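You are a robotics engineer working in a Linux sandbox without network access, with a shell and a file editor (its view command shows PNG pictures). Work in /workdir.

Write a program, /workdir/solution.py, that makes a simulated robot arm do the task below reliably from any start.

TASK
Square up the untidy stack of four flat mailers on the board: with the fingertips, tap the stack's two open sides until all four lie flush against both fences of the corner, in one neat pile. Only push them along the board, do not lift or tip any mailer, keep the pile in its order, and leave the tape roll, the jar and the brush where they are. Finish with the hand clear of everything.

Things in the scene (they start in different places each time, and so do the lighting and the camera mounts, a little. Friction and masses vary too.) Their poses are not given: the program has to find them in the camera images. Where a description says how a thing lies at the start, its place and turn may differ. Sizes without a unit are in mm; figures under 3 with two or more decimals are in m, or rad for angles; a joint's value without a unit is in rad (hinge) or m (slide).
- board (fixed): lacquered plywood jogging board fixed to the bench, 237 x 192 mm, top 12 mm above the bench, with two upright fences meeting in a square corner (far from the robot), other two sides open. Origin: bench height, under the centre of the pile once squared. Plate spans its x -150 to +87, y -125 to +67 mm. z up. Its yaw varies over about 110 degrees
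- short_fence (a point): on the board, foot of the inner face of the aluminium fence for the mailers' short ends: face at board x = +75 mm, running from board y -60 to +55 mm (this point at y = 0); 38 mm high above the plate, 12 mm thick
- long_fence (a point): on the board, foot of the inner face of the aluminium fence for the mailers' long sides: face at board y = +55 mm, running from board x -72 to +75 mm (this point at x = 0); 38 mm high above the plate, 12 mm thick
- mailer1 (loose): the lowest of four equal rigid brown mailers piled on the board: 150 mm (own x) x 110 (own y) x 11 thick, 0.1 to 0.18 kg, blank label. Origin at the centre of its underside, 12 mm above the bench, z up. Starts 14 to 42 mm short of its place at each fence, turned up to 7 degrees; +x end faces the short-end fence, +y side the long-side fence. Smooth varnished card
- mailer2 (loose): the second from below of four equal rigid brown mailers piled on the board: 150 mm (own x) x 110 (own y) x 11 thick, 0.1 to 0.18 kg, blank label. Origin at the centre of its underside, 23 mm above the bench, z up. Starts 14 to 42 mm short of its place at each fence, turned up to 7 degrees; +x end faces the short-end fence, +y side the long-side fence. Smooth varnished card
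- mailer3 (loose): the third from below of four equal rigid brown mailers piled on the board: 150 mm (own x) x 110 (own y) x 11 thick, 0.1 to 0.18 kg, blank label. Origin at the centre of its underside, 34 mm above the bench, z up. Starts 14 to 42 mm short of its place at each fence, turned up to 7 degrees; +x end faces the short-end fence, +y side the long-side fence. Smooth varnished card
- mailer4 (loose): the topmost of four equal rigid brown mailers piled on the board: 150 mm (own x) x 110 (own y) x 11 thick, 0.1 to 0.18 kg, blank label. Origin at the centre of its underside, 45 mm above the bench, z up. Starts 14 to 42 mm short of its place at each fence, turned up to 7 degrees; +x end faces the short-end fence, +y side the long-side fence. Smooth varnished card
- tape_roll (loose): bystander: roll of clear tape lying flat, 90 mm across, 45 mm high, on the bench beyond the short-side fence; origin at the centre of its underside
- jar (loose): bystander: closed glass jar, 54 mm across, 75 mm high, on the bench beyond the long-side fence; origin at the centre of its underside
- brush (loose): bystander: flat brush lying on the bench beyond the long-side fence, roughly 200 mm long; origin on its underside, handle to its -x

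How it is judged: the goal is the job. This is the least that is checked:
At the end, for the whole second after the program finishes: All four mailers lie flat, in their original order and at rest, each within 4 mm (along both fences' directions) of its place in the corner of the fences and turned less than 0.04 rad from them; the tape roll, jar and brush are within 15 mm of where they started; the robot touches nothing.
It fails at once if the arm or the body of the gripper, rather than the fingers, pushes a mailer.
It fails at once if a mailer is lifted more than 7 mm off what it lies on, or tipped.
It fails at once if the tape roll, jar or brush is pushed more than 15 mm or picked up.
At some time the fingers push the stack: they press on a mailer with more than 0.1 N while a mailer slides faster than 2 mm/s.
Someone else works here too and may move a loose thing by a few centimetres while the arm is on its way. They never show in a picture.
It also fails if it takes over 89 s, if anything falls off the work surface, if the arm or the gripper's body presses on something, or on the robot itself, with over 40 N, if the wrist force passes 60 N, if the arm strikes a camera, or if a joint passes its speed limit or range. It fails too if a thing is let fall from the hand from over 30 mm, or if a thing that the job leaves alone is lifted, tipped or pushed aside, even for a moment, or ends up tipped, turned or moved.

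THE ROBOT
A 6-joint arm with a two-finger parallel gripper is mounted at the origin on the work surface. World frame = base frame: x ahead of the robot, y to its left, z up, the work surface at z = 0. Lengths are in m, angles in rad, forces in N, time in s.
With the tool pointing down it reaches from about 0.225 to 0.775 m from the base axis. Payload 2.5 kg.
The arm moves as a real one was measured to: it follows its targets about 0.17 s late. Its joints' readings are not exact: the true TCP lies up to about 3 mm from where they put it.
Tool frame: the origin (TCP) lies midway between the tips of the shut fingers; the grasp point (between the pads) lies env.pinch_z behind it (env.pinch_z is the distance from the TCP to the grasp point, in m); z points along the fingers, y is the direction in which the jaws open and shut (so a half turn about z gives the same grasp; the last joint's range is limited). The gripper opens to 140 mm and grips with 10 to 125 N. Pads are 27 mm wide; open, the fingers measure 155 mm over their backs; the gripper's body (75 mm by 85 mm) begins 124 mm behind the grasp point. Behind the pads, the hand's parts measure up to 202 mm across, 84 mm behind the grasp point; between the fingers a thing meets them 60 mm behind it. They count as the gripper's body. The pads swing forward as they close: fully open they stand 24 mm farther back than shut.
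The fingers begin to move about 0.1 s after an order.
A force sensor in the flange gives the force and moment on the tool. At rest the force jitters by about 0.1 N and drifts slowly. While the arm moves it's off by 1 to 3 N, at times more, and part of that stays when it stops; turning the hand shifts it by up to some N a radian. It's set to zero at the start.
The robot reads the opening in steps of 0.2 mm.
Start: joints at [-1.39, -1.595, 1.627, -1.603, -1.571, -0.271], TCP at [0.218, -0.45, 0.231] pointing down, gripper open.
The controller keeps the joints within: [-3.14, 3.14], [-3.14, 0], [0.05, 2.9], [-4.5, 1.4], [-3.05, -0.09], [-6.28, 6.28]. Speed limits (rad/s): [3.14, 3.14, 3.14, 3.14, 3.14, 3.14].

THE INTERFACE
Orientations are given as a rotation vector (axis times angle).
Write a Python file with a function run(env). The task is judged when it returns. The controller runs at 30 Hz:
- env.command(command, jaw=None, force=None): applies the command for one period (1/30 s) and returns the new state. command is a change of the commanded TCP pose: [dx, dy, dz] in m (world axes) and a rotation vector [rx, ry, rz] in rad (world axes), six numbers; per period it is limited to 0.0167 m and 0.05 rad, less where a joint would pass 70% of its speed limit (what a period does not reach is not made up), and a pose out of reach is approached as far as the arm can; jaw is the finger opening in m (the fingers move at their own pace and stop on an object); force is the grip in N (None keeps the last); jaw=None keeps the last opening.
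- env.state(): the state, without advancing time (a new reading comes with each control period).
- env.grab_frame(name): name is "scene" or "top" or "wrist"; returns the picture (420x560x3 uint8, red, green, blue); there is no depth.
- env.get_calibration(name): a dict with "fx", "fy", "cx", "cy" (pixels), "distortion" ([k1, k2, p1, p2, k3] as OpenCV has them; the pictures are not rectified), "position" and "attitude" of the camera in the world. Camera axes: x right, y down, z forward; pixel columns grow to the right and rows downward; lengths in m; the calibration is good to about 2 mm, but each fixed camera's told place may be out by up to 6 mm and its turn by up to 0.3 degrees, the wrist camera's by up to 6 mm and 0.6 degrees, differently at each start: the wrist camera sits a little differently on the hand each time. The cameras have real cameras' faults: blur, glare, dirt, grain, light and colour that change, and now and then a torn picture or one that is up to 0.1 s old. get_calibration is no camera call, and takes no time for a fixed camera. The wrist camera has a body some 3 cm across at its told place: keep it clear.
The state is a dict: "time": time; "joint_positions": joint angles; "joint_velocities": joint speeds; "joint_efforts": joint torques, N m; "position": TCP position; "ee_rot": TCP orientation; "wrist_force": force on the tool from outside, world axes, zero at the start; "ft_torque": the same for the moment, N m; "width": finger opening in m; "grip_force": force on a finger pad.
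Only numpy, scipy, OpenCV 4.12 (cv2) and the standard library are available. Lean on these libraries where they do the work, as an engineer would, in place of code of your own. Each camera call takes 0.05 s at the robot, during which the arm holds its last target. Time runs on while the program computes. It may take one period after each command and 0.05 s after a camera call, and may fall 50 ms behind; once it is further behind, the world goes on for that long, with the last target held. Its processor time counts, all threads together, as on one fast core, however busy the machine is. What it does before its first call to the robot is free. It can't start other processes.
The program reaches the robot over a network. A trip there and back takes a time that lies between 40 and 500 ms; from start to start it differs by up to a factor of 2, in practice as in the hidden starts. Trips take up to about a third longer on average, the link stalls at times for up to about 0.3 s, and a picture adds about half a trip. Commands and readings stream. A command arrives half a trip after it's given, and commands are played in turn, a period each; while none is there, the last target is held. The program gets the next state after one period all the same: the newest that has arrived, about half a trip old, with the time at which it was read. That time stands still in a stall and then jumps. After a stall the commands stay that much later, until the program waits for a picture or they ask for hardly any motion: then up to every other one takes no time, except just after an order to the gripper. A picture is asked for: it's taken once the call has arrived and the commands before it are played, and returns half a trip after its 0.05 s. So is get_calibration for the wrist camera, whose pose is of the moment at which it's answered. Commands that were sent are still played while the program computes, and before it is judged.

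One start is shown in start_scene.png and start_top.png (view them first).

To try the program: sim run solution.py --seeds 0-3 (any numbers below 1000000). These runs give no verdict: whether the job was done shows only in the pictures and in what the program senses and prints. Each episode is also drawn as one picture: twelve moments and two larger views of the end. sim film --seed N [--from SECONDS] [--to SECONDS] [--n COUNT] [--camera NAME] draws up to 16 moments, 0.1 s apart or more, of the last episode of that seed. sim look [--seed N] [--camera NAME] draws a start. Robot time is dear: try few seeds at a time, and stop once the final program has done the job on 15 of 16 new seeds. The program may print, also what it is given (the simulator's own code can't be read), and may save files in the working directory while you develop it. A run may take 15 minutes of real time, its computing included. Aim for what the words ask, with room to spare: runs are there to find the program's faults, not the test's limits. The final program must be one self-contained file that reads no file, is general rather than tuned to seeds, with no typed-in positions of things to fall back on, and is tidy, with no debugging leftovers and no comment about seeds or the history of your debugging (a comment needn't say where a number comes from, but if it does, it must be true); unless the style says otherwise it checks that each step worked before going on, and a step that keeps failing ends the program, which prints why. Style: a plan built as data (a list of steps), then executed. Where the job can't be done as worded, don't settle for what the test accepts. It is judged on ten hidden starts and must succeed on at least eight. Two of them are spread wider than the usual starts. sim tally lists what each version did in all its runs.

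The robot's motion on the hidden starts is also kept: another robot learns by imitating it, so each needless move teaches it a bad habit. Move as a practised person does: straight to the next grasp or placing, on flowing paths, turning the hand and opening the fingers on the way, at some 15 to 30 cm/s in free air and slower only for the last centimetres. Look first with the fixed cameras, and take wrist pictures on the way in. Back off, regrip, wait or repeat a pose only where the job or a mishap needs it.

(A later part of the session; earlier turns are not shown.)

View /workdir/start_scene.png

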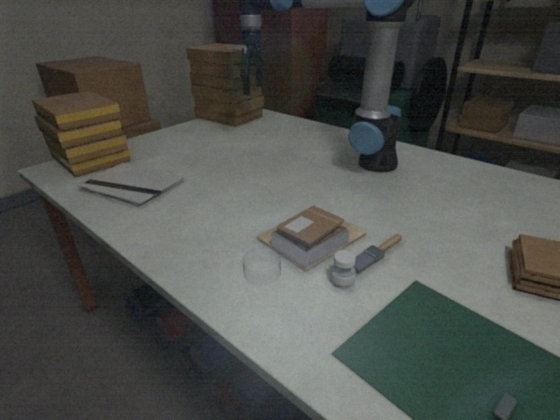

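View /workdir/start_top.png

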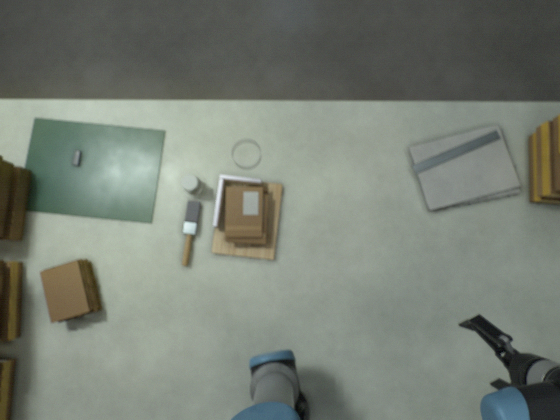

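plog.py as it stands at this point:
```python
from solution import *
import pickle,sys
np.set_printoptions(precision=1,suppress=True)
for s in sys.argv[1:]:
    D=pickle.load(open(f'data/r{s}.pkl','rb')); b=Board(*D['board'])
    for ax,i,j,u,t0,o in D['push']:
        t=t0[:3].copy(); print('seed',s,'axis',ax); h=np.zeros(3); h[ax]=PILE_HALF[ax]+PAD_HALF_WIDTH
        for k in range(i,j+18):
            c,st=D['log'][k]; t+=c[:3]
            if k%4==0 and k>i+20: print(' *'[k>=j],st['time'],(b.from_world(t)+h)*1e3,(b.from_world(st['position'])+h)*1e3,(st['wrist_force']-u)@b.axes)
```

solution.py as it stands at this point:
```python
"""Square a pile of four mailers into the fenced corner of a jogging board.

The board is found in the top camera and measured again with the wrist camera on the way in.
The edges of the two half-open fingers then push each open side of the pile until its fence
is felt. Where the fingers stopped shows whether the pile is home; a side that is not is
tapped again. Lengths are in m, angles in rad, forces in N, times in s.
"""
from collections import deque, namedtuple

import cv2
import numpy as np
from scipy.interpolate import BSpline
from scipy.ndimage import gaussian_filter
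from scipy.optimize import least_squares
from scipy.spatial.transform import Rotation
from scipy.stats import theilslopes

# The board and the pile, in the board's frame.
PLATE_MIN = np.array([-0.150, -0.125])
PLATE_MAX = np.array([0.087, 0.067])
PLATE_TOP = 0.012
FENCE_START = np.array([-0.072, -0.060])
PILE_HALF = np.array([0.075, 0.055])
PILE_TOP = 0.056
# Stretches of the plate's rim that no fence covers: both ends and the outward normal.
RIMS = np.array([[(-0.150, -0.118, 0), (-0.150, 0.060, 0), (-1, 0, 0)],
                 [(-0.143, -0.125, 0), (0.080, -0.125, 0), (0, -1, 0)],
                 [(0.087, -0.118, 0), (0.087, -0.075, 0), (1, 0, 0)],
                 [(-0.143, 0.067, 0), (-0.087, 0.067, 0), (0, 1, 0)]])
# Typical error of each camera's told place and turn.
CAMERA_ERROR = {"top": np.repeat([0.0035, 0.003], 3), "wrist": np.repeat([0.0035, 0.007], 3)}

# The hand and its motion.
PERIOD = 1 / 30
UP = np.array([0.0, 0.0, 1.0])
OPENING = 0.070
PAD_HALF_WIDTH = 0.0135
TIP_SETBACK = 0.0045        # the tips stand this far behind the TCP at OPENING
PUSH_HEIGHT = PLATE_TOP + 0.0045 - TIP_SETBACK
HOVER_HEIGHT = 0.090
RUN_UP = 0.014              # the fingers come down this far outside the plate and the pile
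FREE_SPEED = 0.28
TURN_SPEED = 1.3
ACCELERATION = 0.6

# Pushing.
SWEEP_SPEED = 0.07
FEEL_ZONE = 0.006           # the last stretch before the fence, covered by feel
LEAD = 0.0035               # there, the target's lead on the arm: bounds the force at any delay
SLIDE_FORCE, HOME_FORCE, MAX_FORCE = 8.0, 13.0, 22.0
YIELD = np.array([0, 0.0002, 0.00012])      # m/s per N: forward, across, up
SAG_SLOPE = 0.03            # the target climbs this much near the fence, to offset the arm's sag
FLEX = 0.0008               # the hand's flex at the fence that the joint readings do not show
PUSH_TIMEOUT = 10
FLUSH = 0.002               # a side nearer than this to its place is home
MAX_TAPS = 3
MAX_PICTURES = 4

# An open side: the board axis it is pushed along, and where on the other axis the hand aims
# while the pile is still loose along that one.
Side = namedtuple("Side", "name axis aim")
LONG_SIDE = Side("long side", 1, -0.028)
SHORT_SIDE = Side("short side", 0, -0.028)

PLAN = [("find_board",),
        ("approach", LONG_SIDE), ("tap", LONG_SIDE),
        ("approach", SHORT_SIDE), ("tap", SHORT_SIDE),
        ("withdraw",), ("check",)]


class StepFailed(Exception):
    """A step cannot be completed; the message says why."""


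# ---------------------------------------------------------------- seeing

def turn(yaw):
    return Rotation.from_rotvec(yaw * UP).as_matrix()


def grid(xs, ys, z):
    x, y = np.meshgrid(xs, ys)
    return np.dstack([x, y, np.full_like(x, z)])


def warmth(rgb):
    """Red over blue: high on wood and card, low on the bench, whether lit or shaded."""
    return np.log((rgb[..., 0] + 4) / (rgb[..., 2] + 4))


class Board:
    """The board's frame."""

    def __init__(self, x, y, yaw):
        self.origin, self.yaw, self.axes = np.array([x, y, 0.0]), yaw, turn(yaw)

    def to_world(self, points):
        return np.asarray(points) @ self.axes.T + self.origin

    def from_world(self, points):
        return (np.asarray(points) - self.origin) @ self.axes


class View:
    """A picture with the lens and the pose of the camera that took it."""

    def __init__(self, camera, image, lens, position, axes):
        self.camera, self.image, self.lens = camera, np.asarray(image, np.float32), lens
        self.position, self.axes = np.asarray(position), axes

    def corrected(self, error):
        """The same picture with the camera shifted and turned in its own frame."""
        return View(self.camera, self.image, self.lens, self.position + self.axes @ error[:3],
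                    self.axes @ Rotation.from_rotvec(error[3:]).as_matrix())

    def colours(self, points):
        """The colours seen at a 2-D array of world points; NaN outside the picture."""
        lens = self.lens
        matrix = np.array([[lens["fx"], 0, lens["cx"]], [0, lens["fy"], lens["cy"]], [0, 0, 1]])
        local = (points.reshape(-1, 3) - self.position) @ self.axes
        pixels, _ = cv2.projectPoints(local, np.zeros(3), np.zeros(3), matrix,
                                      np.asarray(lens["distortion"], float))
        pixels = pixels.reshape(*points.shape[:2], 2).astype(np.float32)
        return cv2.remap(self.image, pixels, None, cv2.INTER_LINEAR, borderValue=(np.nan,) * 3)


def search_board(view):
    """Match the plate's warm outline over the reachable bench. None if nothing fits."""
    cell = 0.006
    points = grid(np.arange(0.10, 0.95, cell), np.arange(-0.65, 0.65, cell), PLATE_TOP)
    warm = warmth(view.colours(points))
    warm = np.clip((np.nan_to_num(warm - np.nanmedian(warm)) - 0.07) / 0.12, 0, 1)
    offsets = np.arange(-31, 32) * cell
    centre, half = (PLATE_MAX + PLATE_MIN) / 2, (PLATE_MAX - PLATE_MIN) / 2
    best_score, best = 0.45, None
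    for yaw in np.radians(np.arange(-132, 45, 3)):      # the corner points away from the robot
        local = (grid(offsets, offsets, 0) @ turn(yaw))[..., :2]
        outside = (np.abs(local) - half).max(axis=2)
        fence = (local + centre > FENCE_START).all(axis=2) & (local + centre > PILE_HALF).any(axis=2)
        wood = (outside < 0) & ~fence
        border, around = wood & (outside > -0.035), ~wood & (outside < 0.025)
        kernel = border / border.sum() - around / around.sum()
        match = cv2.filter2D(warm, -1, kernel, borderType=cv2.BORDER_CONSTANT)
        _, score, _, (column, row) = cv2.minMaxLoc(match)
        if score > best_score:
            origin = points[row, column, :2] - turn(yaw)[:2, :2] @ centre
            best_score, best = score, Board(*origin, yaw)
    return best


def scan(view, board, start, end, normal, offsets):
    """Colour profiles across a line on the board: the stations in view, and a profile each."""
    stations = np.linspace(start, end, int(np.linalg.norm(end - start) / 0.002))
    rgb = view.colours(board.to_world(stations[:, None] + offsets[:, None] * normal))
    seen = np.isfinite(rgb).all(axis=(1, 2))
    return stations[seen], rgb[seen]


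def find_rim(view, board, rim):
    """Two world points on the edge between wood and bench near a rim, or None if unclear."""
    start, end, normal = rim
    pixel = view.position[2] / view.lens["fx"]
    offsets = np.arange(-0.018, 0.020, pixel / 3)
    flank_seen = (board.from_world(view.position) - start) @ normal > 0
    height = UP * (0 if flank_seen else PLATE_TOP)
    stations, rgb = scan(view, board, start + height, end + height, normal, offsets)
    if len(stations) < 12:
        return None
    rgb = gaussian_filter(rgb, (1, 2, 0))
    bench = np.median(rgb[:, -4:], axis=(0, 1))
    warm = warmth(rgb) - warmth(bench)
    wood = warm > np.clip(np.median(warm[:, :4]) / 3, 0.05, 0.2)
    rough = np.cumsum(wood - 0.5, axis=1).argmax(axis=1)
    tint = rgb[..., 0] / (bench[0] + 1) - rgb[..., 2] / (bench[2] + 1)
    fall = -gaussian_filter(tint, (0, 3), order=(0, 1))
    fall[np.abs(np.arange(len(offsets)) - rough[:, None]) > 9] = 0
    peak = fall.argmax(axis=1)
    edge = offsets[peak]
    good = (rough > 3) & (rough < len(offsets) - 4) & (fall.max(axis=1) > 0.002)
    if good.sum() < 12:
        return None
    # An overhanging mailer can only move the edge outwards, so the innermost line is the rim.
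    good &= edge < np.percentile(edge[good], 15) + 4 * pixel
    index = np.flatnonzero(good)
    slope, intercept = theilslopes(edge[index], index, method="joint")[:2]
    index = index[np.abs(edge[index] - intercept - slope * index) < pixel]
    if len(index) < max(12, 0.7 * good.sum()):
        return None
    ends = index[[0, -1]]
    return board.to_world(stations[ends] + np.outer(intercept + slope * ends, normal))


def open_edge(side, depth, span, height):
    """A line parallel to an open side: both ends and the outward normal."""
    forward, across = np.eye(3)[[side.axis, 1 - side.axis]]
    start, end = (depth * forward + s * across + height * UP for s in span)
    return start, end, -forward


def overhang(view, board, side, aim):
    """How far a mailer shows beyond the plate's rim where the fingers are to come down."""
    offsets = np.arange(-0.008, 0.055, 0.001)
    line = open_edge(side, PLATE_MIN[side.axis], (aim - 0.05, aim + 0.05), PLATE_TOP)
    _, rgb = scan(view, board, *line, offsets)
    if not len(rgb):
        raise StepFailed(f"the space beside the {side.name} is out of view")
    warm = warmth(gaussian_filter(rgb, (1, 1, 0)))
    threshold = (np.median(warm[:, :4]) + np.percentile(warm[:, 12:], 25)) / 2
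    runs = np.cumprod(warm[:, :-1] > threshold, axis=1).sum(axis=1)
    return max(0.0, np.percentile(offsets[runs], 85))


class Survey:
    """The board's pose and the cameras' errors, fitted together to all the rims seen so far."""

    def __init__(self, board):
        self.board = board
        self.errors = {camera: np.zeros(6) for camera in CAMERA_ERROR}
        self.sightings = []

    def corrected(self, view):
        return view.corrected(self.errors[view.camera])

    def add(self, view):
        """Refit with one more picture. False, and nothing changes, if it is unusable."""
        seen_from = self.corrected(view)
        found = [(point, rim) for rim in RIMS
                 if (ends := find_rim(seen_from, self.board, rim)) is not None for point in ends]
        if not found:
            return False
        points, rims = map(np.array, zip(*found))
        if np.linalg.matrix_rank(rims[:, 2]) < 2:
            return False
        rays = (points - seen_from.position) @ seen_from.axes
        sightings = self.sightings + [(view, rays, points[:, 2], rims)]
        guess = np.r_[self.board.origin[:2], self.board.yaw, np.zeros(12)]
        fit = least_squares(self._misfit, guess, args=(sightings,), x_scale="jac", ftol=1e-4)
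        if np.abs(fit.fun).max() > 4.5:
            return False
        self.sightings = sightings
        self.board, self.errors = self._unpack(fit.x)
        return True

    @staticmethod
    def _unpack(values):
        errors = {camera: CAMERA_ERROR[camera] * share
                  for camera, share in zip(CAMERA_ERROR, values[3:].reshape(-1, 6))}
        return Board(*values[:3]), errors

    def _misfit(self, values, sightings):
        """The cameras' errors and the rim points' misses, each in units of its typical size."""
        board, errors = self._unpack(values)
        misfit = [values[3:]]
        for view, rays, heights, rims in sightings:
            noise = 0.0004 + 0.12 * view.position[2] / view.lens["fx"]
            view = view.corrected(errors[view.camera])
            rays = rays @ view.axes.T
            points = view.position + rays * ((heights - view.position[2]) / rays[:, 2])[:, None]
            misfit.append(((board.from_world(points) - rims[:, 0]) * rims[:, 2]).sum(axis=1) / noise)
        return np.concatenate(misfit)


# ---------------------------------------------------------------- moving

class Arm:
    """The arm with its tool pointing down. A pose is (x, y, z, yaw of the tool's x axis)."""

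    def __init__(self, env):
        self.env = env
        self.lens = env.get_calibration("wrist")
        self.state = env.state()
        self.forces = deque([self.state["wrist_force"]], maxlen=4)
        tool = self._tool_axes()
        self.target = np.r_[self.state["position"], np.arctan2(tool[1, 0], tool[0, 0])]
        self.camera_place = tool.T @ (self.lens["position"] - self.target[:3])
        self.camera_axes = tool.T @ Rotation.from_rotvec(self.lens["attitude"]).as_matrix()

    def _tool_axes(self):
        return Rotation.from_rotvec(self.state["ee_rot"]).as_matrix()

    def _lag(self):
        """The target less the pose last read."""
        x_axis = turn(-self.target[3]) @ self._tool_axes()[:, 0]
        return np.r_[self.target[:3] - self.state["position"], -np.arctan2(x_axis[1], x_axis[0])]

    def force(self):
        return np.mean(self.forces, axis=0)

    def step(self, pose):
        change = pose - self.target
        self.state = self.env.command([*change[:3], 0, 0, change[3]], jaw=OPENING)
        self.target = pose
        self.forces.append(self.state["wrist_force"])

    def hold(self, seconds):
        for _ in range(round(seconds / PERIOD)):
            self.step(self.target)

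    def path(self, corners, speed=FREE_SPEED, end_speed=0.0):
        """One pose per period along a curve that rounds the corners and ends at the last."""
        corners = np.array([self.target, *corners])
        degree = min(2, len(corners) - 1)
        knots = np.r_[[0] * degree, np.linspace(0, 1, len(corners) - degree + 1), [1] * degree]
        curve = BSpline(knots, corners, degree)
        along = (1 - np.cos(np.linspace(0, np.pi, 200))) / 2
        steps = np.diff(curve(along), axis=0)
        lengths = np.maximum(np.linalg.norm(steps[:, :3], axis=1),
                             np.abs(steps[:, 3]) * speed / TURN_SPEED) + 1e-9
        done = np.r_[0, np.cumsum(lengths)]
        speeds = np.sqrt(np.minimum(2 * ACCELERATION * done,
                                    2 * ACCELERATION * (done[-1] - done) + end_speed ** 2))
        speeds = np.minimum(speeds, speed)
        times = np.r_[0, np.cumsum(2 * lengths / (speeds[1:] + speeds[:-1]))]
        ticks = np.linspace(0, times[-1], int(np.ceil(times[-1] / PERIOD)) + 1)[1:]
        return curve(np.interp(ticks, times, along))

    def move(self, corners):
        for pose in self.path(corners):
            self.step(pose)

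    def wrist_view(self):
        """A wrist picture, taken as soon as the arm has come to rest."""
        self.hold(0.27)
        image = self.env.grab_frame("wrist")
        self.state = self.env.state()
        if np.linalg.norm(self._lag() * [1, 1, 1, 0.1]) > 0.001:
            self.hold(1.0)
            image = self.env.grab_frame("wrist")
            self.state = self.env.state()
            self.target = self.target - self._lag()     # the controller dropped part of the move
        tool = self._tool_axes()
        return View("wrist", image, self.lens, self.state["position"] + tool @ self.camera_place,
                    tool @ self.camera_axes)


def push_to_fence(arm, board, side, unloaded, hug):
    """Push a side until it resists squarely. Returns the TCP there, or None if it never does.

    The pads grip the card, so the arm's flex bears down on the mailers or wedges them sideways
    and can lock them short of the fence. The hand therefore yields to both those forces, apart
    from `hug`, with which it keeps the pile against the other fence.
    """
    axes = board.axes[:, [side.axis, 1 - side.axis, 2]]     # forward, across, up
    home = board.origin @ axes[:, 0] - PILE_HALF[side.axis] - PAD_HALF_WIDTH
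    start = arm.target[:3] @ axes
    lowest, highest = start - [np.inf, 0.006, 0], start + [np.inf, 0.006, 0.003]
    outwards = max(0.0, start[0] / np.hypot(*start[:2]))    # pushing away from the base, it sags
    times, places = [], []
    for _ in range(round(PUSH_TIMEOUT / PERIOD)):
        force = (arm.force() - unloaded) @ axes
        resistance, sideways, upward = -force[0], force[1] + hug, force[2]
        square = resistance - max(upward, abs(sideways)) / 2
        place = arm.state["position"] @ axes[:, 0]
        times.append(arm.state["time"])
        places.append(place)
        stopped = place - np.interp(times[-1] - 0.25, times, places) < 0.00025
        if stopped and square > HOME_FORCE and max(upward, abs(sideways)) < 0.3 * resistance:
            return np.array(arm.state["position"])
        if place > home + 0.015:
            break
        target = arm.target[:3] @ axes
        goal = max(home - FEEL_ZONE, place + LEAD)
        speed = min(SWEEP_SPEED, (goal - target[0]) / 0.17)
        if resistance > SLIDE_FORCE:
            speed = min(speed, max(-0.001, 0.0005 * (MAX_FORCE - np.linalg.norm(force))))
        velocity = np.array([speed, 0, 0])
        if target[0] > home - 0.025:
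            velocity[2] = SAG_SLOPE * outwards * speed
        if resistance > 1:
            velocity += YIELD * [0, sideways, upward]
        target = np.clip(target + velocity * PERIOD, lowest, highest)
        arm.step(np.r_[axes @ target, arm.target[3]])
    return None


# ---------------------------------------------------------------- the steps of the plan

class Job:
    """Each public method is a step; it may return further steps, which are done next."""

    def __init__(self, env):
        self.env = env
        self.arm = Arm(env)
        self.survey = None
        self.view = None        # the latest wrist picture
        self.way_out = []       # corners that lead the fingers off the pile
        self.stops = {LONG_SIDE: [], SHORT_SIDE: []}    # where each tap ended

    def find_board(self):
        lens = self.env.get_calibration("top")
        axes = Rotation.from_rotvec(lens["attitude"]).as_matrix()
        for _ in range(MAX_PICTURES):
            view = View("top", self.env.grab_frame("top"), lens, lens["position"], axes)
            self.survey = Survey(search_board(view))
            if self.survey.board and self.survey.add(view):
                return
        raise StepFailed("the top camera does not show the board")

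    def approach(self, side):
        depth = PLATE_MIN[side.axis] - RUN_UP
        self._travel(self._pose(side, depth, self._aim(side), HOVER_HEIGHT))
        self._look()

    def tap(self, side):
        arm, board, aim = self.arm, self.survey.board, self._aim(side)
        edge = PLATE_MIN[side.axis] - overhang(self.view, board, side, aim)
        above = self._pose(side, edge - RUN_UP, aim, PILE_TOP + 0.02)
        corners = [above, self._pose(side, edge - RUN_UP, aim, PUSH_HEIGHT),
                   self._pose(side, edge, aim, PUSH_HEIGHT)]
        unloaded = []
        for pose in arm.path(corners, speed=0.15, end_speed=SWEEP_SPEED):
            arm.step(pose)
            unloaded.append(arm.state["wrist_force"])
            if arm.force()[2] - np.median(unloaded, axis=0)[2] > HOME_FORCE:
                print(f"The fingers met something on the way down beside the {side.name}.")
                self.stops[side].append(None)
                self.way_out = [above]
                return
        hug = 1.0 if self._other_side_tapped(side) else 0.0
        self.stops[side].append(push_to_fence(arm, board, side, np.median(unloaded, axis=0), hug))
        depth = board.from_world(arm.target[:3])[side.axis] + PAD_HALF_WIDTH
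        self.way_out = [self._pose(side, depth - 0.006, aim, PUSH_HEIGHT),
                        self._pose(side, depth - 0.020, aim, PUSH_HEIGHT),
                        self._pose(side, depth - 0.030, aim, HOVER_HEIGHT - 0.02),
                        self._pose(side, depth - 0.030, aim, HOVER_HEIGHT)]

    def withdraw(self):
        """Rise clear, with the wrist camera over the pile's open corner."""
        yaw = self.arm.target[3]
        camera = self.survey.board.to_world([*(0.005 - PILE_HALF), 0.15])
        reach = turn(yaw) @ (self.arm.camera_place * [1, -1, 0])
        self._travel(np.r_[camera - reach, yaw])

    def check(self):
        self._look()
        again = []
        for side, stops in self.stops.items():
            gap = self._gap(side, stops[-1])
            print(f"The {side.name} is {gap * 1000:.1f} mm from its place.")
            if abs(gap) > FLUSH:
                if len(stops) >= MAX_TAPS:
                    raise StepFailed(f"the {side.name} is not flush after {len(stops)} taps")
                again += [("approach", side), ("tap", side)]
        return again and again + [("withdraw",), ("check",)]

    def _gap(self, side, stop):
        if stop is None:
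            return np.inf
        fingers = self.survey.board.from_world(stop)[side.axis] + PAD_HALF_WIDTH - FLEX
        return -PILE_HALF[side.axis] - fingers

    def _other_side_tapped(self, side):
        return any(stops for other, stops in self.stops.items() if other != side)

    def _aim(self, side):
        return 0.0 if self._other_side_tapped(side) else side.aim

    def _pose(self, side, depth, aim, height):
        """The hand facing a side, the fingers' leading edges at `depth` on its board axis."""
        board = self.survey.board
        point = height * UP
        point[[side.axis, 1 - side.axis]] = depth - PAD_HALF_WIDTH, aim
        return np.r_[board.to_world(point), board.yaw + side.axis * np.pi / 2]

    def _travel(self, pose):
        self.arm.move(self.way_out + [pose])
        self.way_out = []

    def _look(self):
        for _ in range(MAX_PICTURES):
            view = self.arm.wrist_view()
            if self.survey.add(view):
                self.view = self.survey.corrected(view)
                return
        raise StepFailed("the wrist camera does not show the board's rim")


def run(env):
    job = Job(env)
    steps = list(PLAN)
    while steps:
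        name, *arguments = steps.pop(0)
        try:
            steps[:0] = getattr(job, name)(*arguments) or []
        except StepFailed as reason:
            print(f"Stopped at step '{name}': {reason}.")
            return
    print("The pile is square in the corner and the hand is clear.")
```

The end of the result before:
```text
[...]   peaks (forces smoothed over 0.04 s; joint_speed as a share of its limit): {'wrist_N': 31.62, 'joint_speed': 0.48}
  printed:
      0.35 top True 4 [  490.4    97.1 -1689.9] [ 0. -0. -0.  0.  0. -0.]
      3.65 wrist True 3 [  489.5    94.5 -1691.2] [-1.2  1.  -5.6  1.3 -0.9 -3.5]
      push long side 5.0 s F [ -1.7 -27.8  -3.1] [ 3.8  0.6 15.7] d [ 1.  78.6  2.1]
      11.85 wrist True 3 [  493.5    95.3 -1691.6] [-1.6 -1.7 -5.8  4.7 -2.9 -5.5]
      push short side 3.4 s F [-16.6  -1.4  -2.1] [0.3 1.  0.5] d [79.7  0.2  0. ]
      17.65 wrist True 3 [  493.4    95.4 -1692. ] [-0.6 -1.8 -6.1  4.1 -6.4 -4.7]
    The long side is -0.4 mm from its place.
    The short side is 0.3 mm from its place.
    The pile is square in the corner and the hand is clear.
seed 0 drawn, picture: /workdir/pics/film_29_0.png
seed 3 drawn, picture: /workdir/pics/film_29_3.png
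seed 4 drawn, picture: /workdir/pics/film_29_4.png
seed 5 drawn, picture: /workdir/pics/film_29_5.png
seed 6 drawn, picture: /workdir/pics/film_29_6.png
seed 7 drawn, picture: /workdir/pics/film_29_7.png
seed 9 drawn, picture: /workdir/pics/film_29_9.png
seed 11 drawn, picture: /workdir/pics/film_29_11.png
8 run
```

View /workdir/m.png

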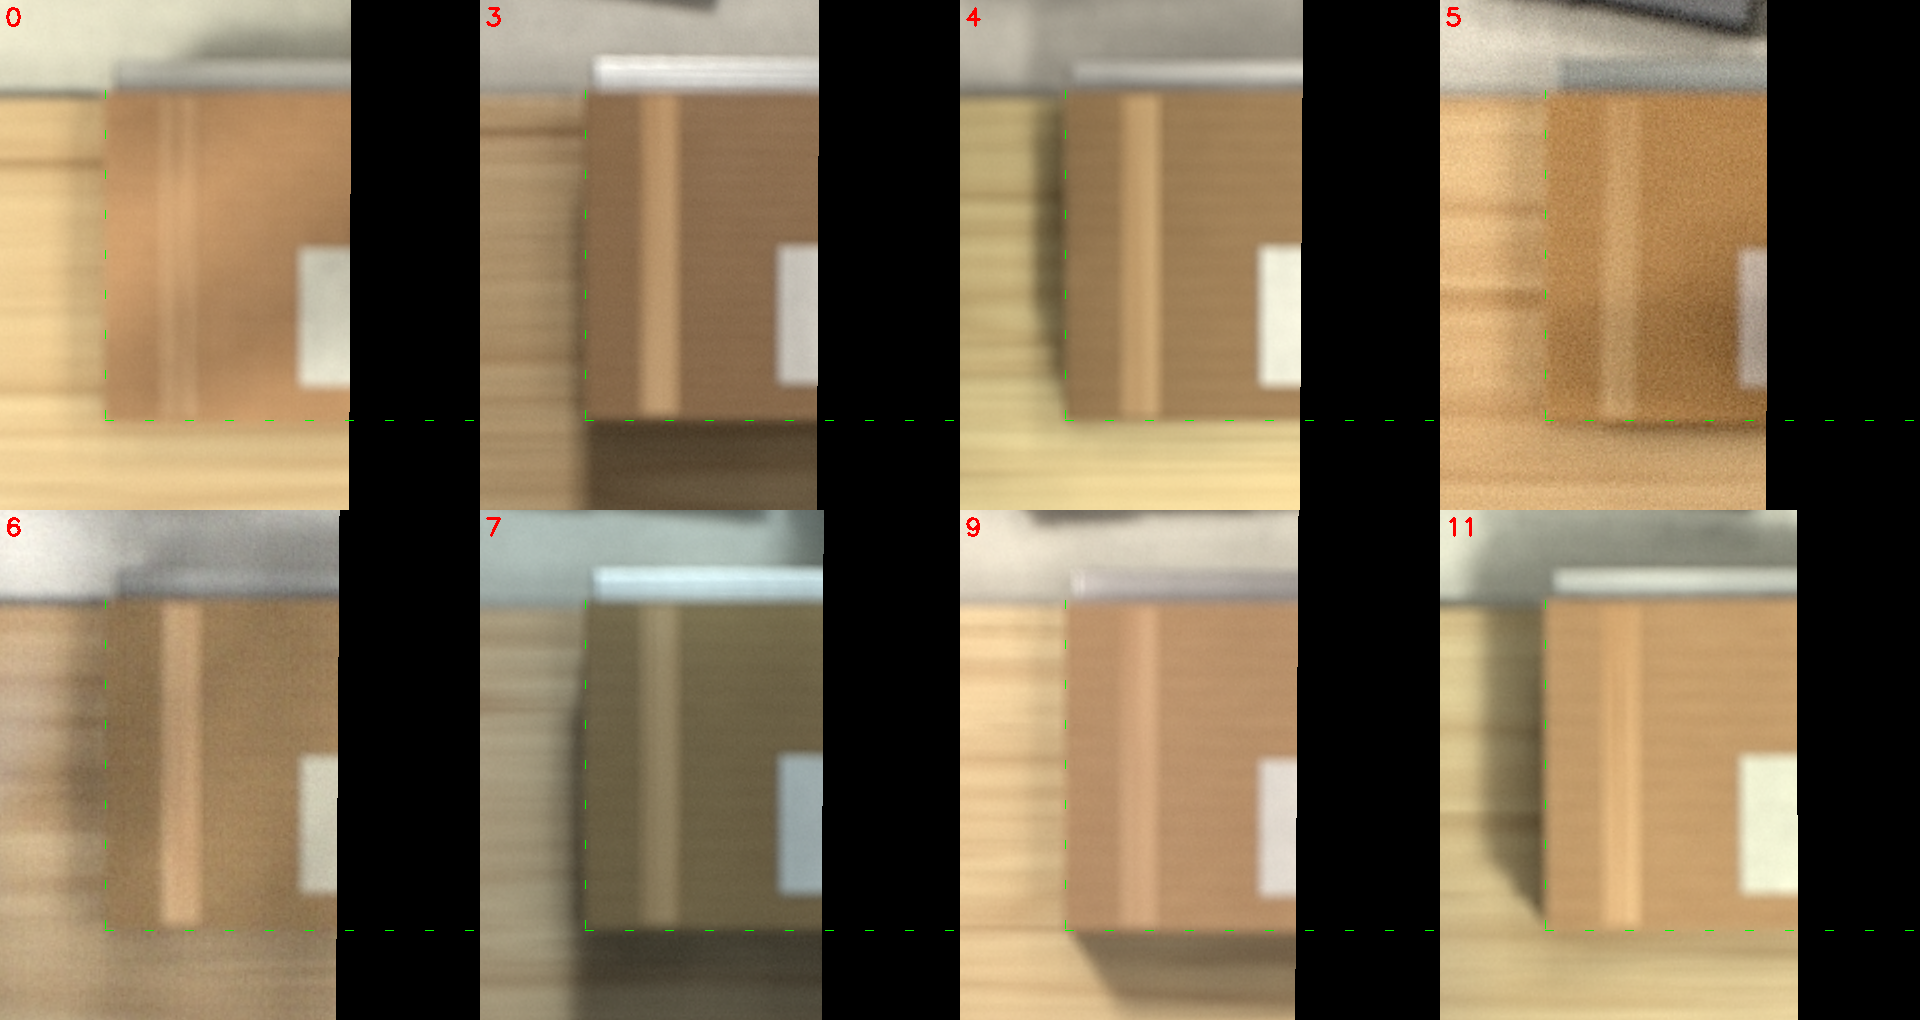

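```bash
cd /workdir; python3 plog.py 6 | head -75;  python3 plog.py 9 | tail -30; cat > t5.py <<'E'
from solution import *
import pickle,sys,glob
np.set_printoptions(precision=1,suppress=True,linewidth=200)
for f in sorted(glob.glob('data/r*.pkl')):
    D=pickle.load(open(f,'rb')); W=[View(*v) for v in D['views']]
    S=Survey(search_board(W[0])); o=[]
    for v in W:
        r=[int(find_rim(S.corrected(v),S.board,r) is not None) for r in RIMS]
        ok=S.add(v); x=np.r_[S.board.origin[:2],S.board.yaw,*[S.errors[c]/CAMERA_ERROR[c] for c in CAMERA_ERROR]]
        o.append(f"{ok} {''.join(map(str,r))} {abs(S._misfit(x,S.sightings)).max():.1f}")
    print(f,o)
D=pickle.load(open('data/r6.pkl','rb')); I=[v[1][...,::-1] for v in D['views']]
cv2.imwrite('m.png',np.vstack([np.hstack(I[k:k+3]) for k in (0,3,6)]))
E
python3 t5.py
```

View /workdir/m.png

```text
seed 6 axis 1
  4.6667 [-26.2 -15.5  12.2] [-26.2 -36.3  12. ] [-1.2 -3.6  2.9]
  4.8 [-26.3  -8.9  12.4] [-26.1 -27.   12. ] [-0.9 -2.7  1.7]
  4.9333 [-26.3  -6.2  12.5] [-26.1 -18.1  12. ] [ 0.3 -6.4  1.5]
  5.0667 [-26.3  -5.   12.5] [-26.2 -11.3  12.1] [ 0.4 -3.1 -2.4]
  5.2 [-26.3  -4.5  12.5] [-26.3  -8.6  12.1] [ -2.5 -20.1  11.7]
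  5.3333 [-26.4  -4.5  12.7] [-26.1  -7.4  12.2] [ 2.5 -8.8 -0.4]
  5.4667 [-26.4  -4.   12.7] [-26.   -6.1  12.2] [  1.5 -13.    3.1]
  5.6 [-26.3  -3.4  12.8] [-26.   -6.   12.2] [  1.9 -14.3   1.9]
* 5.7333 [-26.3  -4.4  12.6] [-26.   -5.8  12.2] [  1.5 -18.    4.5]
* 5.8667 [-26.2 -14.9  12. ] [-26.   -5.7  12.2] [  1.  -20.4   6.5]
* 6.0 [-26.1 -25.5  28.2] [-26.1  -6.6  12.3] [ 0.1 -0.5 -1.1]
* 6.1333 [-26.1 -31.   59.1] [-26.3 -14.2  13.6] [-0.4  0.3 -1.2]
* 6.2667 [-33.  -28.4  83.8] [-26.2 -23.3  27.3] [-0.5 -0.2 -0.3]
seed 6 axis 0
  9.7 [-20.9  -0.4  12. ] [-42.1  -0.4  12. ] [-0.3  0.3 -1.1]
  9.8083 [-13.   -0.3  12.1] [-34.6  -0.3  12. ] [-1.5  0.5  0.4]
  9.975 [-9.5 -0.3 12.1] [-23.2  -0.3  12. ] [-3.6 -0.2 -0.1]
  10.1083 [-8.  -0.3 12.1] [-15.7  -0.3  12. ] [-3.6 -0.7  1.3]
  10.2333 [-7.4 -0.2 12.1] [-11.5  -0.4  12. ] [-3.6 -1.1  1.3]
  10.375 [-7.  -0.2 12.1] [-9.1 -0.2 12. ] [-3.9 -0.   0. ]
  10.4833 [-5.9 -0.2 12.1] [-8.2 -0.2 12. ] [-3.9  0.4 -0.3]
  10.6333 [-5.1 -0.2 12.1] [-7.4 -0.2 12. ] [-3.4 -0.  -0.5]
  10.7667 [-4.2 -0.1 12.1] [-6.9 -0.3 12. ] [-3.8 -0.4 -0.6]
  10.9 [-3.6 -0.1 12.1] [-6.2 -0.2 12. ] [-3.3 -0.2 -0.3]
  11.0167 [-2.9 -0.1 12.1] [-5.6 -0.2 12.1] [-4.9 -0.7  0.3]
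  11.1667 [-2.3 -0.1 12.1] [-5.2 -0.2 12. ] [-8.5 -1.3  3.5]
  11.3083 [-1.8 -0.1 12.2] [-4.9 -0.2 12. ] [-12.   -2.4   6.2]
  11.4333 [-1.5 -0.1 12.3] [-4.6 -0.2 12. ] [-15.3  -3.5   8.9]
  11.575 [-1.3 -0.2 12.4] [-4.3 -0.2 12. ] [-18.7  -4.1  10.2]
  11.6917 [-1.2 -0.3 12.6] [-4.1 -0.3 12. ] [-19.5  -3.8   9.7]
  11.8417 [-1.2 -0.4 12.8] [-3.9 -0.4 12. ] [-19.5  -3.2   6.8]
  11.975 [-1.2 -0.4 12.9] [-3.8 -0.6 12.1] [-18.8  -3.6   4.9]
* 12.1 [-6.4 -0.4 12.3] [-3.7 -0.8 12.1] [-18.   -3.8   3.1]
* 12.225 [-19.8  -0.4  17.2] [-3.9 -0.9 12.2] [-14.7  -3.6   2. ]
* 12.225 [-26.5  -0.4  42.6] [-3.9 -0.9 12.2] [-14.7  -3.6   2. ]
* 12.5 [-31.1  -0.4  77.9] [-14.3  -0.4  13.1] [ 0.4  0.6 -1.3]
seed 6 axis 1
  17.425 [ -0.1 -14.1  12.2] [ -0.1 -40.1  12. ] [-0.7 -0.6 -0.5]
  17.5417 [-0.1 -9.4 12.3] [ -0.1 -33.2  12. ] [ 0.3 -0.5 -0.7]
  17.7 [-0.1 -7.5 12.4] [ -0.1 -22.6  12.1] [-0.2  0.2 -1. ]
  17.8333 [-0.1 -6.6 12.4] [ -0.  -14.7  12.3] [ 0.  -0.1 -0.4]
  17.9667 [-0.1 -6.3 12.4] [ -0.1 -10.   12.4] [ 0.1 -0.5 -0.1]
  18.0667 [-0.1 -5.7 12.4] [-0.1 -8.2 12.3] [-0.2 -1.1  0.2]
  18.2083 [-0.1 -4.8 12.5] [ 0.  -7.3 12.4] [ 0.4 -4.   0.9]
  18.3583 [-0.  -4.  12.5] [-0.  -6.5 12.3] [ 0.4 -4.5  0.8]
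  18.4917 [ 0.  -3.3 12.5] [ 0.1 -5.8 12.3] [ 0.7 -5.2  0.9]
  18.6333 [ 0.  -2.6 12.6] [ 0.1 -5.5 12.3] [ -0.6 -13.6   7.7]
  18.7583 [ 0.1 -2.2 12.7] [ 0.1 -5.3 12.3] [ -1.8 -19.6  12.5]
  18.8917 [ 0.  -2.2 12.9] [ 0.3 -4.4 12.4] [  1.7 -11.8   2.9]
  19.0333 [ 0.1 -1.7 13. ] [ 0.3 -3.3 12.4] [ 1.9 -6.7 -1.4]
  19.1667 [ 0.2 -0.5 13. ] [ 0.3 -3.  12.5] [ 2.4 -5.7 -2.8]
  19.3 [ 0.3  0.2 12.9] [ 0.2 -2.2 12.6] [ 1.6 -4.9 -2.9]
  19.425 [ 0.3  1.  12.9] [ 0.2 -1.8 12.5] [  1.1 -10.2  -0.2]
  19.5583 [ 0.4  1.5 12.9] [ 0.3 -1.6 12.5] [ -0.7 -17.2   6.3]
  19.7 [ 0.4  1.7 13. ] [ 0.3 -1.4 12.4] [ -2.7 -24.3  12.5]
  19.8333 [ 0.4  1.6 13.2] [ 0.3 -1.3 12.4] [ -2.9 -27.2  14. ]
  19.9583 [ 0.3  1.4 13.4] [ 0.4 -1.3 12.4] [ -2.8 -28.1  13.7]
  20.1 [ 0.3  1.3 13.6] [ 0.3 -0.3 12.6] [ 0.4 -8.2 -2.5]
  20.15 [ 0.3  1.8 13.7] [ 0.3  0.2 12.8] [ 0.2 -7.9 -2.6]
  20.3667 [ 0.3  2.9 13.7] [ 0.2  0.3 13.1] [ 0.7 -6.7 -3. ]
  20.5 [ 0.4  3.5 13.6] [ 0.2  0.3 13.1] [ 0.9 -7.3 -2.9]
  20.625 [ 0.4  3.8 13.6] [ 0.1  0.7 13.1] [ 0.5 -8.8 -2.9]
  20.75 [ 0.4  4.2 13.6] [ 0.1  1.2 13. ] [ -0.1 -10.9  -2.8]
  20.9 [ 0.5  4.6 13.5] [ 0.1  1.7 12.8] [  0.2 -13.5  -2.8]
  21.0333 [ 0.5  5.  13.5] [ 0.1  1.8 12.6] [ -0.4 -18.3  -0.2]
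* 21.1667 [ 0.5  4.8 13.4] [ 0.2  1.9 12.6] [ -1.4 -22.8   3.9]
* 21.2917 [-0.1 -2.9 12.2] [ 0.2  2.  12.6] [ -2.8 -27.    8.1]
* 21.4333 [ -0.1 -15.4  22.1] [ 0.2  1.6 12.5] [ -0.9 -13.8   1.9]
* 21.5667 [ -0.1 -21.4  50.3] [-0.  -3.6 12.9] [ 0.3 -0.2 -1.2]
* 21.7 [ -3.4 -23.1  82.5] [ -0.2 -13.5  23.5] [-1.7 -0.2 -1. ]
seed 6 axis 0
  25.1083 [-22.4   0.   12. ] [-42.3   0.1  12. ] [-1.2  1.   0. ]
  25.2333 [-13.6   0.   12. ] [-33.6   0.1  12. ] [-0.9  0.3 -0.4]
  25.3667 [-9.2  0.  12.1] [-24.3   0.1  12. ] [-0.7  0.3  0.2]
* 7.1417 [-22.4 -26.6  77.4] [-22.7 -14.7  22.3] [ 0.3 -0.2 -1.6]
seed 9 axis 0
  10.55 [-24.6  -0.   12. ] [-44.2  -0.1  12. ] [-2.6 -0.1  1.7]
  10.675 [-15.3   0.   12.3] [-35.4  -0.1  12. ] [-2.3 -0.9 -0.4]
  10.8083 [-9.9  0.  12.4] [-26.1  -0.1  12. ] [-2.1  0.  -0.6]
  10.9417 [-7.6  0.  12.5] [-17.4  -0.1  12.1] [-1.  -0.7 -1.6]
  11.0833 [-6.6  0.  12.5] [-11.3  -0.1  12.2] [-2.  -0.3 -1.2]
  11.2167 [-6.2  0.1 12.5] [-8.5 -0.1 12.3] [-2.  -0.6 -1.2]
  11.35 [-5.1  0.1 12.5] [-7.3 -0.  12.3] [-3.  -0.8 -0.5]
  11.4667 [-4.2  0.1 12.5] [-6.6 -0.1 12.3] [-3.  -0.9  0.1]
  11.6083 [-3.3  0.1 12.6] [-5.7 -0.1 12.3] [-3.  -1.3 -0.5]
  11.75 [-2.4  0.1 12.6] [-4.7 -0.1 12.3] [-2.7 -1.1 -1.4]
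  11.875 [-1.5  0.1 12.6] [-3.8 -0.1 12.3] [-2.6 -1.2 -1.3]
  12.0167 [-0.6  0.1 12.6] [-2.8 -0.  12.3] [-2.  -1.1 -1.7]
  12.1167 [ 0.4  0.1 12.6] [-2.2 -0.  12.3] [-2.5 -0.6 -2.2]
  12.275 [ 1.1  0.1 12.6] [-1.1 -0.1 12.3] [-1.8 -0.9 -1.9]
  12.4 [ 2.   0.1 12.6] [-0.6 -0.  12.3] [-2.3 -0.7 -1.4]
  12.55 [ 2.8  0.1 12.6] [ 0.2 -0.1 12.3] [-2.3 -1.4 -1.1]
  12.675 [ 3.5  0.1 12.6] [ 1.  -0.1 12.3] [-2.6 -1.  -1. ]
  12.8 [ 4.1  0.1 12.6] [ 1.2 -0.1 12.3] [-12.5  -1.8   8.1]
  12.95 [ 4.5  0.1 12.7] [ 1.4 -0.  12.3] [-22.   -2.7  17.2]
  13.0833 [ 4.4  0.  13. ] [ 1.5 -0.  12.3] [-29.3  -3.1  22.9]
  13.2167 [ 4.2 -0.  13.4] [ 1.6 -0.1 12.2] [-32.9  -3.8  25.1]
  13.35 [ 4.1 -0.1 13.8] [ 1.6 -0.1 12.4] [-29.6  -3.3  18.2]
  13.4667 [ 4.  -0.2 14. ] [ 1.5 -0.1 12.4] [-24.9  -2.8  10.5]
* 13.6167 [ 3.5 -0.2 14.1] [ 1.5 -0.1 12.5] [-18.5  -2.2   0.1]
* 13.75 [-4.2 -0.  12.3] [ 1.5 -0.2 12.7] [-15.2  -1.6  -2.9]
* 13.875 [-16.8  -0.   22.4] [ 1.3 -0.2 12.8] [-9.6 -1.  -3.2]
* 14.0167 [-22.8  -0.   51. ] [-2.9 -0.1 12.9] [-0.1  0.1 -0.2]
* 14.1417 [-27.7  -3.1  86.7] [-12.7  -0.1  19.7] [-0.4  0.6 -0.9]
data/r0.pkl ['True 1111 0.7', 'True 1110 0.9', 'True 1101 1.1', 'True 1101 1.2']
data/r1.pkl ['True 1111 1.1', 'True 1110 1.1', 'True 1101 1.4', 'True 1101 2.1']
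data/r11.pkl ['True 1111 1.2', 'True 1110 1.6', 'True 1101 1.9', 'True 1101 2.2']
data/r2.pkl ['True 1111 1.7', 'True 1110 1.7', 'True 1101 1.7', 'True 1101 1.7']
data/r3.pkl ['True 1111 1.8', 'True 1110 1.9', 'True 1101 1.9', 'True 1101 1.9']
data/r4.pkl ['True 1111 1.6', 'True 1110 2.2', 'True 1101 2.0', 'True 1101 2.0']
data/r5.pkl ['True 1111 0.8', 'True 1110 1.3', 'True 1101 1.4', 'True 1101 1.4']
data/r6.pkl ['True 1111 1.0', 'True 1110 1.1', 'True 1101 1.4', 'True 1101 1.8', 'True 1110 4.1', 'True 1101 4.4', 'False 1101 4.4', 'False 1101 4.4', 'True 1101 4.5']
data/r7.pkl ['True 1111 1.5', 'True 1110 1.5', 'True 1101 2.4', 'True 1101 2.4']
data/r9.pkl ['True 1111 1.5', 'True 1110 1.6', 'True 1101 1.7', 'True 1101 1.6']
```

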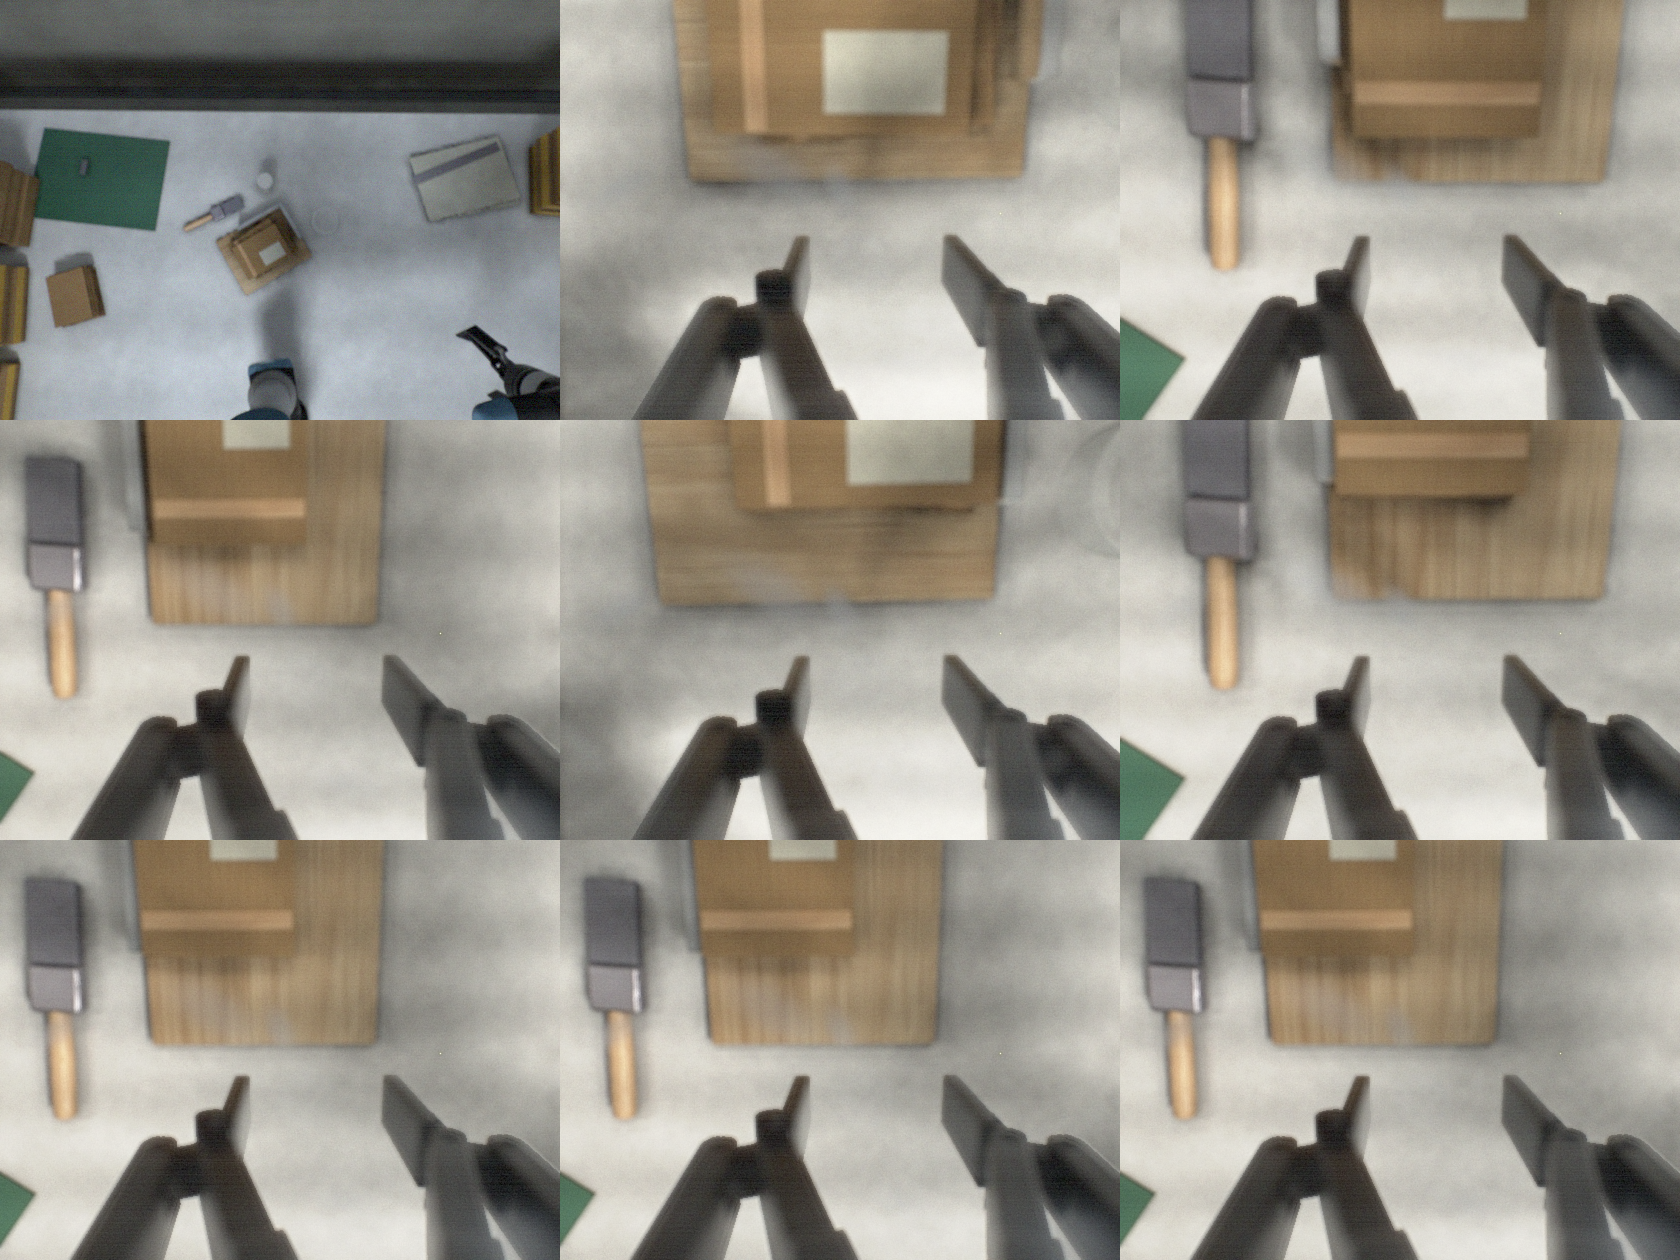

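```bash
cd /workdir; python3 - <<'E'
s=open('solution.py').read()
a=s.index("def push_to_fence"); b=s.index("# ---------------------------------------------------------------- the steps")
s=s[:a]+'''def push_to_fence(arm, board, side, unloaded, first):
    """Push a side until the fence stops it, and return the TCP there.

    The pads grip the card, so the arm's flex bears down on the mailers or wedges them sideways
    and can lock them short of the fence. The hand therefore yields to both those forces.
    On the `first` push the fence's place is known only roughly. On later ones it is known well,
    and the hand also leans lightly towards the other fence to keep the pile against it.
    """
    axes = board.axes[:, [side.axis, 1 - side.axis, 2]]     # forward, across, up
    home = board.origin @ axes[:, 0] - PILE_HALF[side.axis] - PAD_HALF_WIDTH
    feel_zone, doubt, lean = (0.008, 0.005, 0.0) if first else (0.005, 0.0005, 1.0)
    start = arm.target[:3] @ axes
    lowest, highest = start - [np.inf, 0.006, 0], start + [np.inf, 0.006, 0.0035]
    # Pushing away from its base the arm is stiffer, and it sags under the load.
    outwards = max(0.0, home / np.hypot(home, start[1]))
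    lead = LEAD * (1 - 0.28 * outwards ** 2)
    times, places = [], []

    def still_for(seconds):
        then = times[-1] - seconds
        return then > times[0] and places[-1] - np.interp(then, times, places) < 0.0003

    for _ in range(round(PUSH_TIMEOUT / PERIOD)):
        force = (arm.force() - unloaded) @ axes
        resistance, sideways, upward = -force[0], force[1] + lean, force[2]
        place = arm.state["position"] @ axes[:, 0]
        times.append(arm.state["time"])
        places.append(place)
        arrived = place > home + doubt and still_for(0.2)
        solid = upward < 1 and abs(sideways) < 0.2 * resistance and still_for(0.55)
        if (resistance > HOME_FORCE and (arrived or solid)) or still_for(2.5) or place > home + 0.015:
            break
        target = arm.target[:3] @ axes
        speed = min(SWEEP_SPEED, (max(home - feel_zone, place + lead) - target[0]) / 0.17)
        if resistance > SLIDE_FORCE:
            speed = min(speed, max(-0.001, 0.0005 * (MAX_FORCE - np.linalg.norm(force))))
            upward += RELIEF
        velocity = np.array([speed, 0, 0])
        if target[0] > home - 0.025:
            velocity[2] = SAG_SLOPE * outwards * speed
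        if resistance > 1:
            velocity += YIELD * [0, sideways, upward]
        target = np.clip(target + velocity * PERIOD, lowest, highest)
        arm.step(np.r_[axes @ target, arm.target[3]])
    return np.array(arm.state["position"])


'''+s[b:]
s=s.replace("FEEL_ZONE = 0.006           # the last stretch before the fence, covered by feel\nLEAD = 0.0035               # there, the target's lead on the arm: bounds the force at any delay","LEAD = 0.004                # the target's lead on the arm near the fence: bounds the force at any delay")
s=s.replace("SAG_SLOPE =","RELIEF = 1.5                # under load, the hand yields until it is this far from bearing down\nSAG_SLOPE =")
s=s.replace("PUSH_TIMEOUT = 10","PUSH_TIMEOUT = 12")
s=s.replace("""        hug = 1.0 if self._other_side_tapped(side) else 0.0
        self.stops[side].append(push_to_fence(arm, board, side, np.median(unloaded, axis=0), hug))""","""        first = not self._other_side_tapped(side)
        self.stops[side].append(push_to_fence(arm, board, side, np.median(unloaded, axis=0), first))""")
s=s.replace("""args=(sightings,), x_scale="jac", ftol=1e-4)
        if np.abs(fit.fun).max() > 4.5:""","""args=(sightings,), x_scale="jac", ftol=1e-4,
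                            loss="huber", f_scale=2.0)
        if np.mean(np.abs(fit.fun[-len(points):]) < 3.5) < 0.8:""")
s=s.replace('''class Survey:''','''def edge_in_place(view, board, side):
    """Whether the pile's top shows an edge where this side of the squared pile belongs."""
    offsets = np.arange(-0.009, 0.006, 0.0005)
    half = PILE_HALF[1 - side.axis] - 0.005
    _, rgb = scan(view, board, *open_edge(side, -PILE_HALF[side.axis], (-half, half), PILE_TOP), offsets)
    if not len(rgb):
        raise StepFailed(f"the {side.name} is out of view")
    change = gaussian_filter(np.log(rgb + 4), (4, 2, 0), order=(0, 1, 0), mode="nearest")
    contrast = np.median(np.linalg.norm(change, axis=2), axis=0)
    return contrast[np.abs(offsets) < FLUSH].max() / np.median(contrast[offsets < -0.005])


class Survey:''')
open('solution.py','w').write(s)
E
python3 t5.py; cat > t6.py <<'E'
from solution import *
import pickle,glob
np.set_printoptions(precision=1,suppress=True,linewidth=200)
for f in sorted(glob.glob('data/r*.pkl')):
    D=pickle.load(open(f,'rb')); b=Board(*D['board']); W=[View(*v).corrected(D['err']['wrist']) for v in D['views']]
    o=[]
    for side in (LONG_SIDE,SHORT_SIDE):
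        o.append(np.array([edge_in_place(W[-1],Board(*(b.origin+b.axes[:,side.axis]*d/1e3)[:2],b.yaw),side) for d in (0,1,2,3,4,5,6,8,20,30)]))
    print(f,*o)
E
python3 t6.py
```

```text
data/r0.pkl ['True 1111 0.7', 'True 1110 0.9', 'True 1101 1.1', 'True 1101 1.2']
data/r1.pkl ['True 1111 1.1', 'True 1110 1.1', 'True 1101 1.4', 'True 1101 2.2']
data/r11.pkl ['True 1111 1.2', 'True 1110 1.6', 'True 1101 1.9', 'True 1101 2.3']
data/r2.pkl ['True 1111 2.0', 'True 1110 1.7', 'True 1101 1.7', 'True 1101 1.7']
data/r3.pkl ['True 1111 1.8', 'True 1110 1.9', 'True 1101 1.9', 'True 1101 1.9']
data/r4.pkl ['False 1111 0.0', 'True 1110 2.3', 'True 1101 2.0', 'True 1101 2.0']
data/r5.pkl ['True 1111 0.8', 'True 1110 1.3', 'True 1101 1.4', 'True 1101 1.4']
data/r6.pkl ['True 1111 1.0', 'True 1110 1.1', 'True 1101 1.4', 'True 1101 1.8', 'True 1110 5.2', 'True 1101 5.4', 'True 1101 5.5', 'True 1101 5.6', 'True 1101 5.5']
data/r7.pkl ['True 1111 1.5', 'True 1110 1.5', 'True 1101 2.7', 'True 1101 2.7']
data/r9.pkl ['True 1111 1.5', 'True 1110 1.6', 'True 1101 1.7', 'True 1101 1.6']
data/r0.pkl [3.1 3.  2.5 1.5 1.2 1.3 1.2 1.2 3.3 1. ] [8.4 6.2 6.2 3.5 2.3 1.4 1.4 1.5 5.3 9.4]
data/r1.pkl [38.6 32.9 27.9 12.7  5.4  2.9  1.1  2.3  1.9  1.2] [14.  12.  12.7  8.8  6.7  1.1  1.1  0.7  2.4 25.6]
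data/r11.pkl [3.  4.6 3.3 2.8 2.2 1.9 1.  1.7 2.7 3.8] [127.1 176.  130.5  84.6  35.4  10.    2.8   0.7   3.   40.3]
data/r2.pkl [7.8 7.1 8.8 6.2 3.2 1.5 1.2 0.9 2.2 3.4] [31.8 31.8 26.  27.2 12.6  8.5  3.   0.5 10.3 32.9]
data/r3.pkl [46.8 66.1 34.6 36.5 13.4  5.3  1.7  1.3  1.9  1.5] [21.1 22.4 15.9 17.8 18.   7.8  2.   0.2  8.3 36. ]
data/r4.pkl [21.  33.1 16.1  8.6  4.2  1.3  1.3  3.1  1.6  1.1] [18.3 19.5 19.6 15.   9.1  4.2  1.7  0.9  3.9 55.5]
data/r5.pkl [3.7 4.2 4.2 3.3 1.5 2.2 2.7 4.7 3.5 1.1] [ 9.9 11.3 12.6  8.5  6.7  5.1  3.2  1.8  5.3 10.3]
data/r6.pkl [6.7 7.9 6.  4.8 1.9 2.6 1.6 0.8 1.  1.7] [ 4.2  4.2  6.9  3.8  1.7  2.1  1.8  0.8 14.3 30.2]
data/r7.pkl [54.6 35.2 28.8 19.2 10.7  5.4  2.2  1.4  0.9  1.8] [25.9 31.2 28.4 26.9 11.8  2.8  2.3  0.7  5.5 68.6]
data/r9.pkl [24.8 23.8 21.6 24.8 10.6  2.4  1.3  2.1  1.2  2. ] [53.4 56.  52.6 43.6 18.1  2.8  0.9  0.3  3.8 46.9]
```

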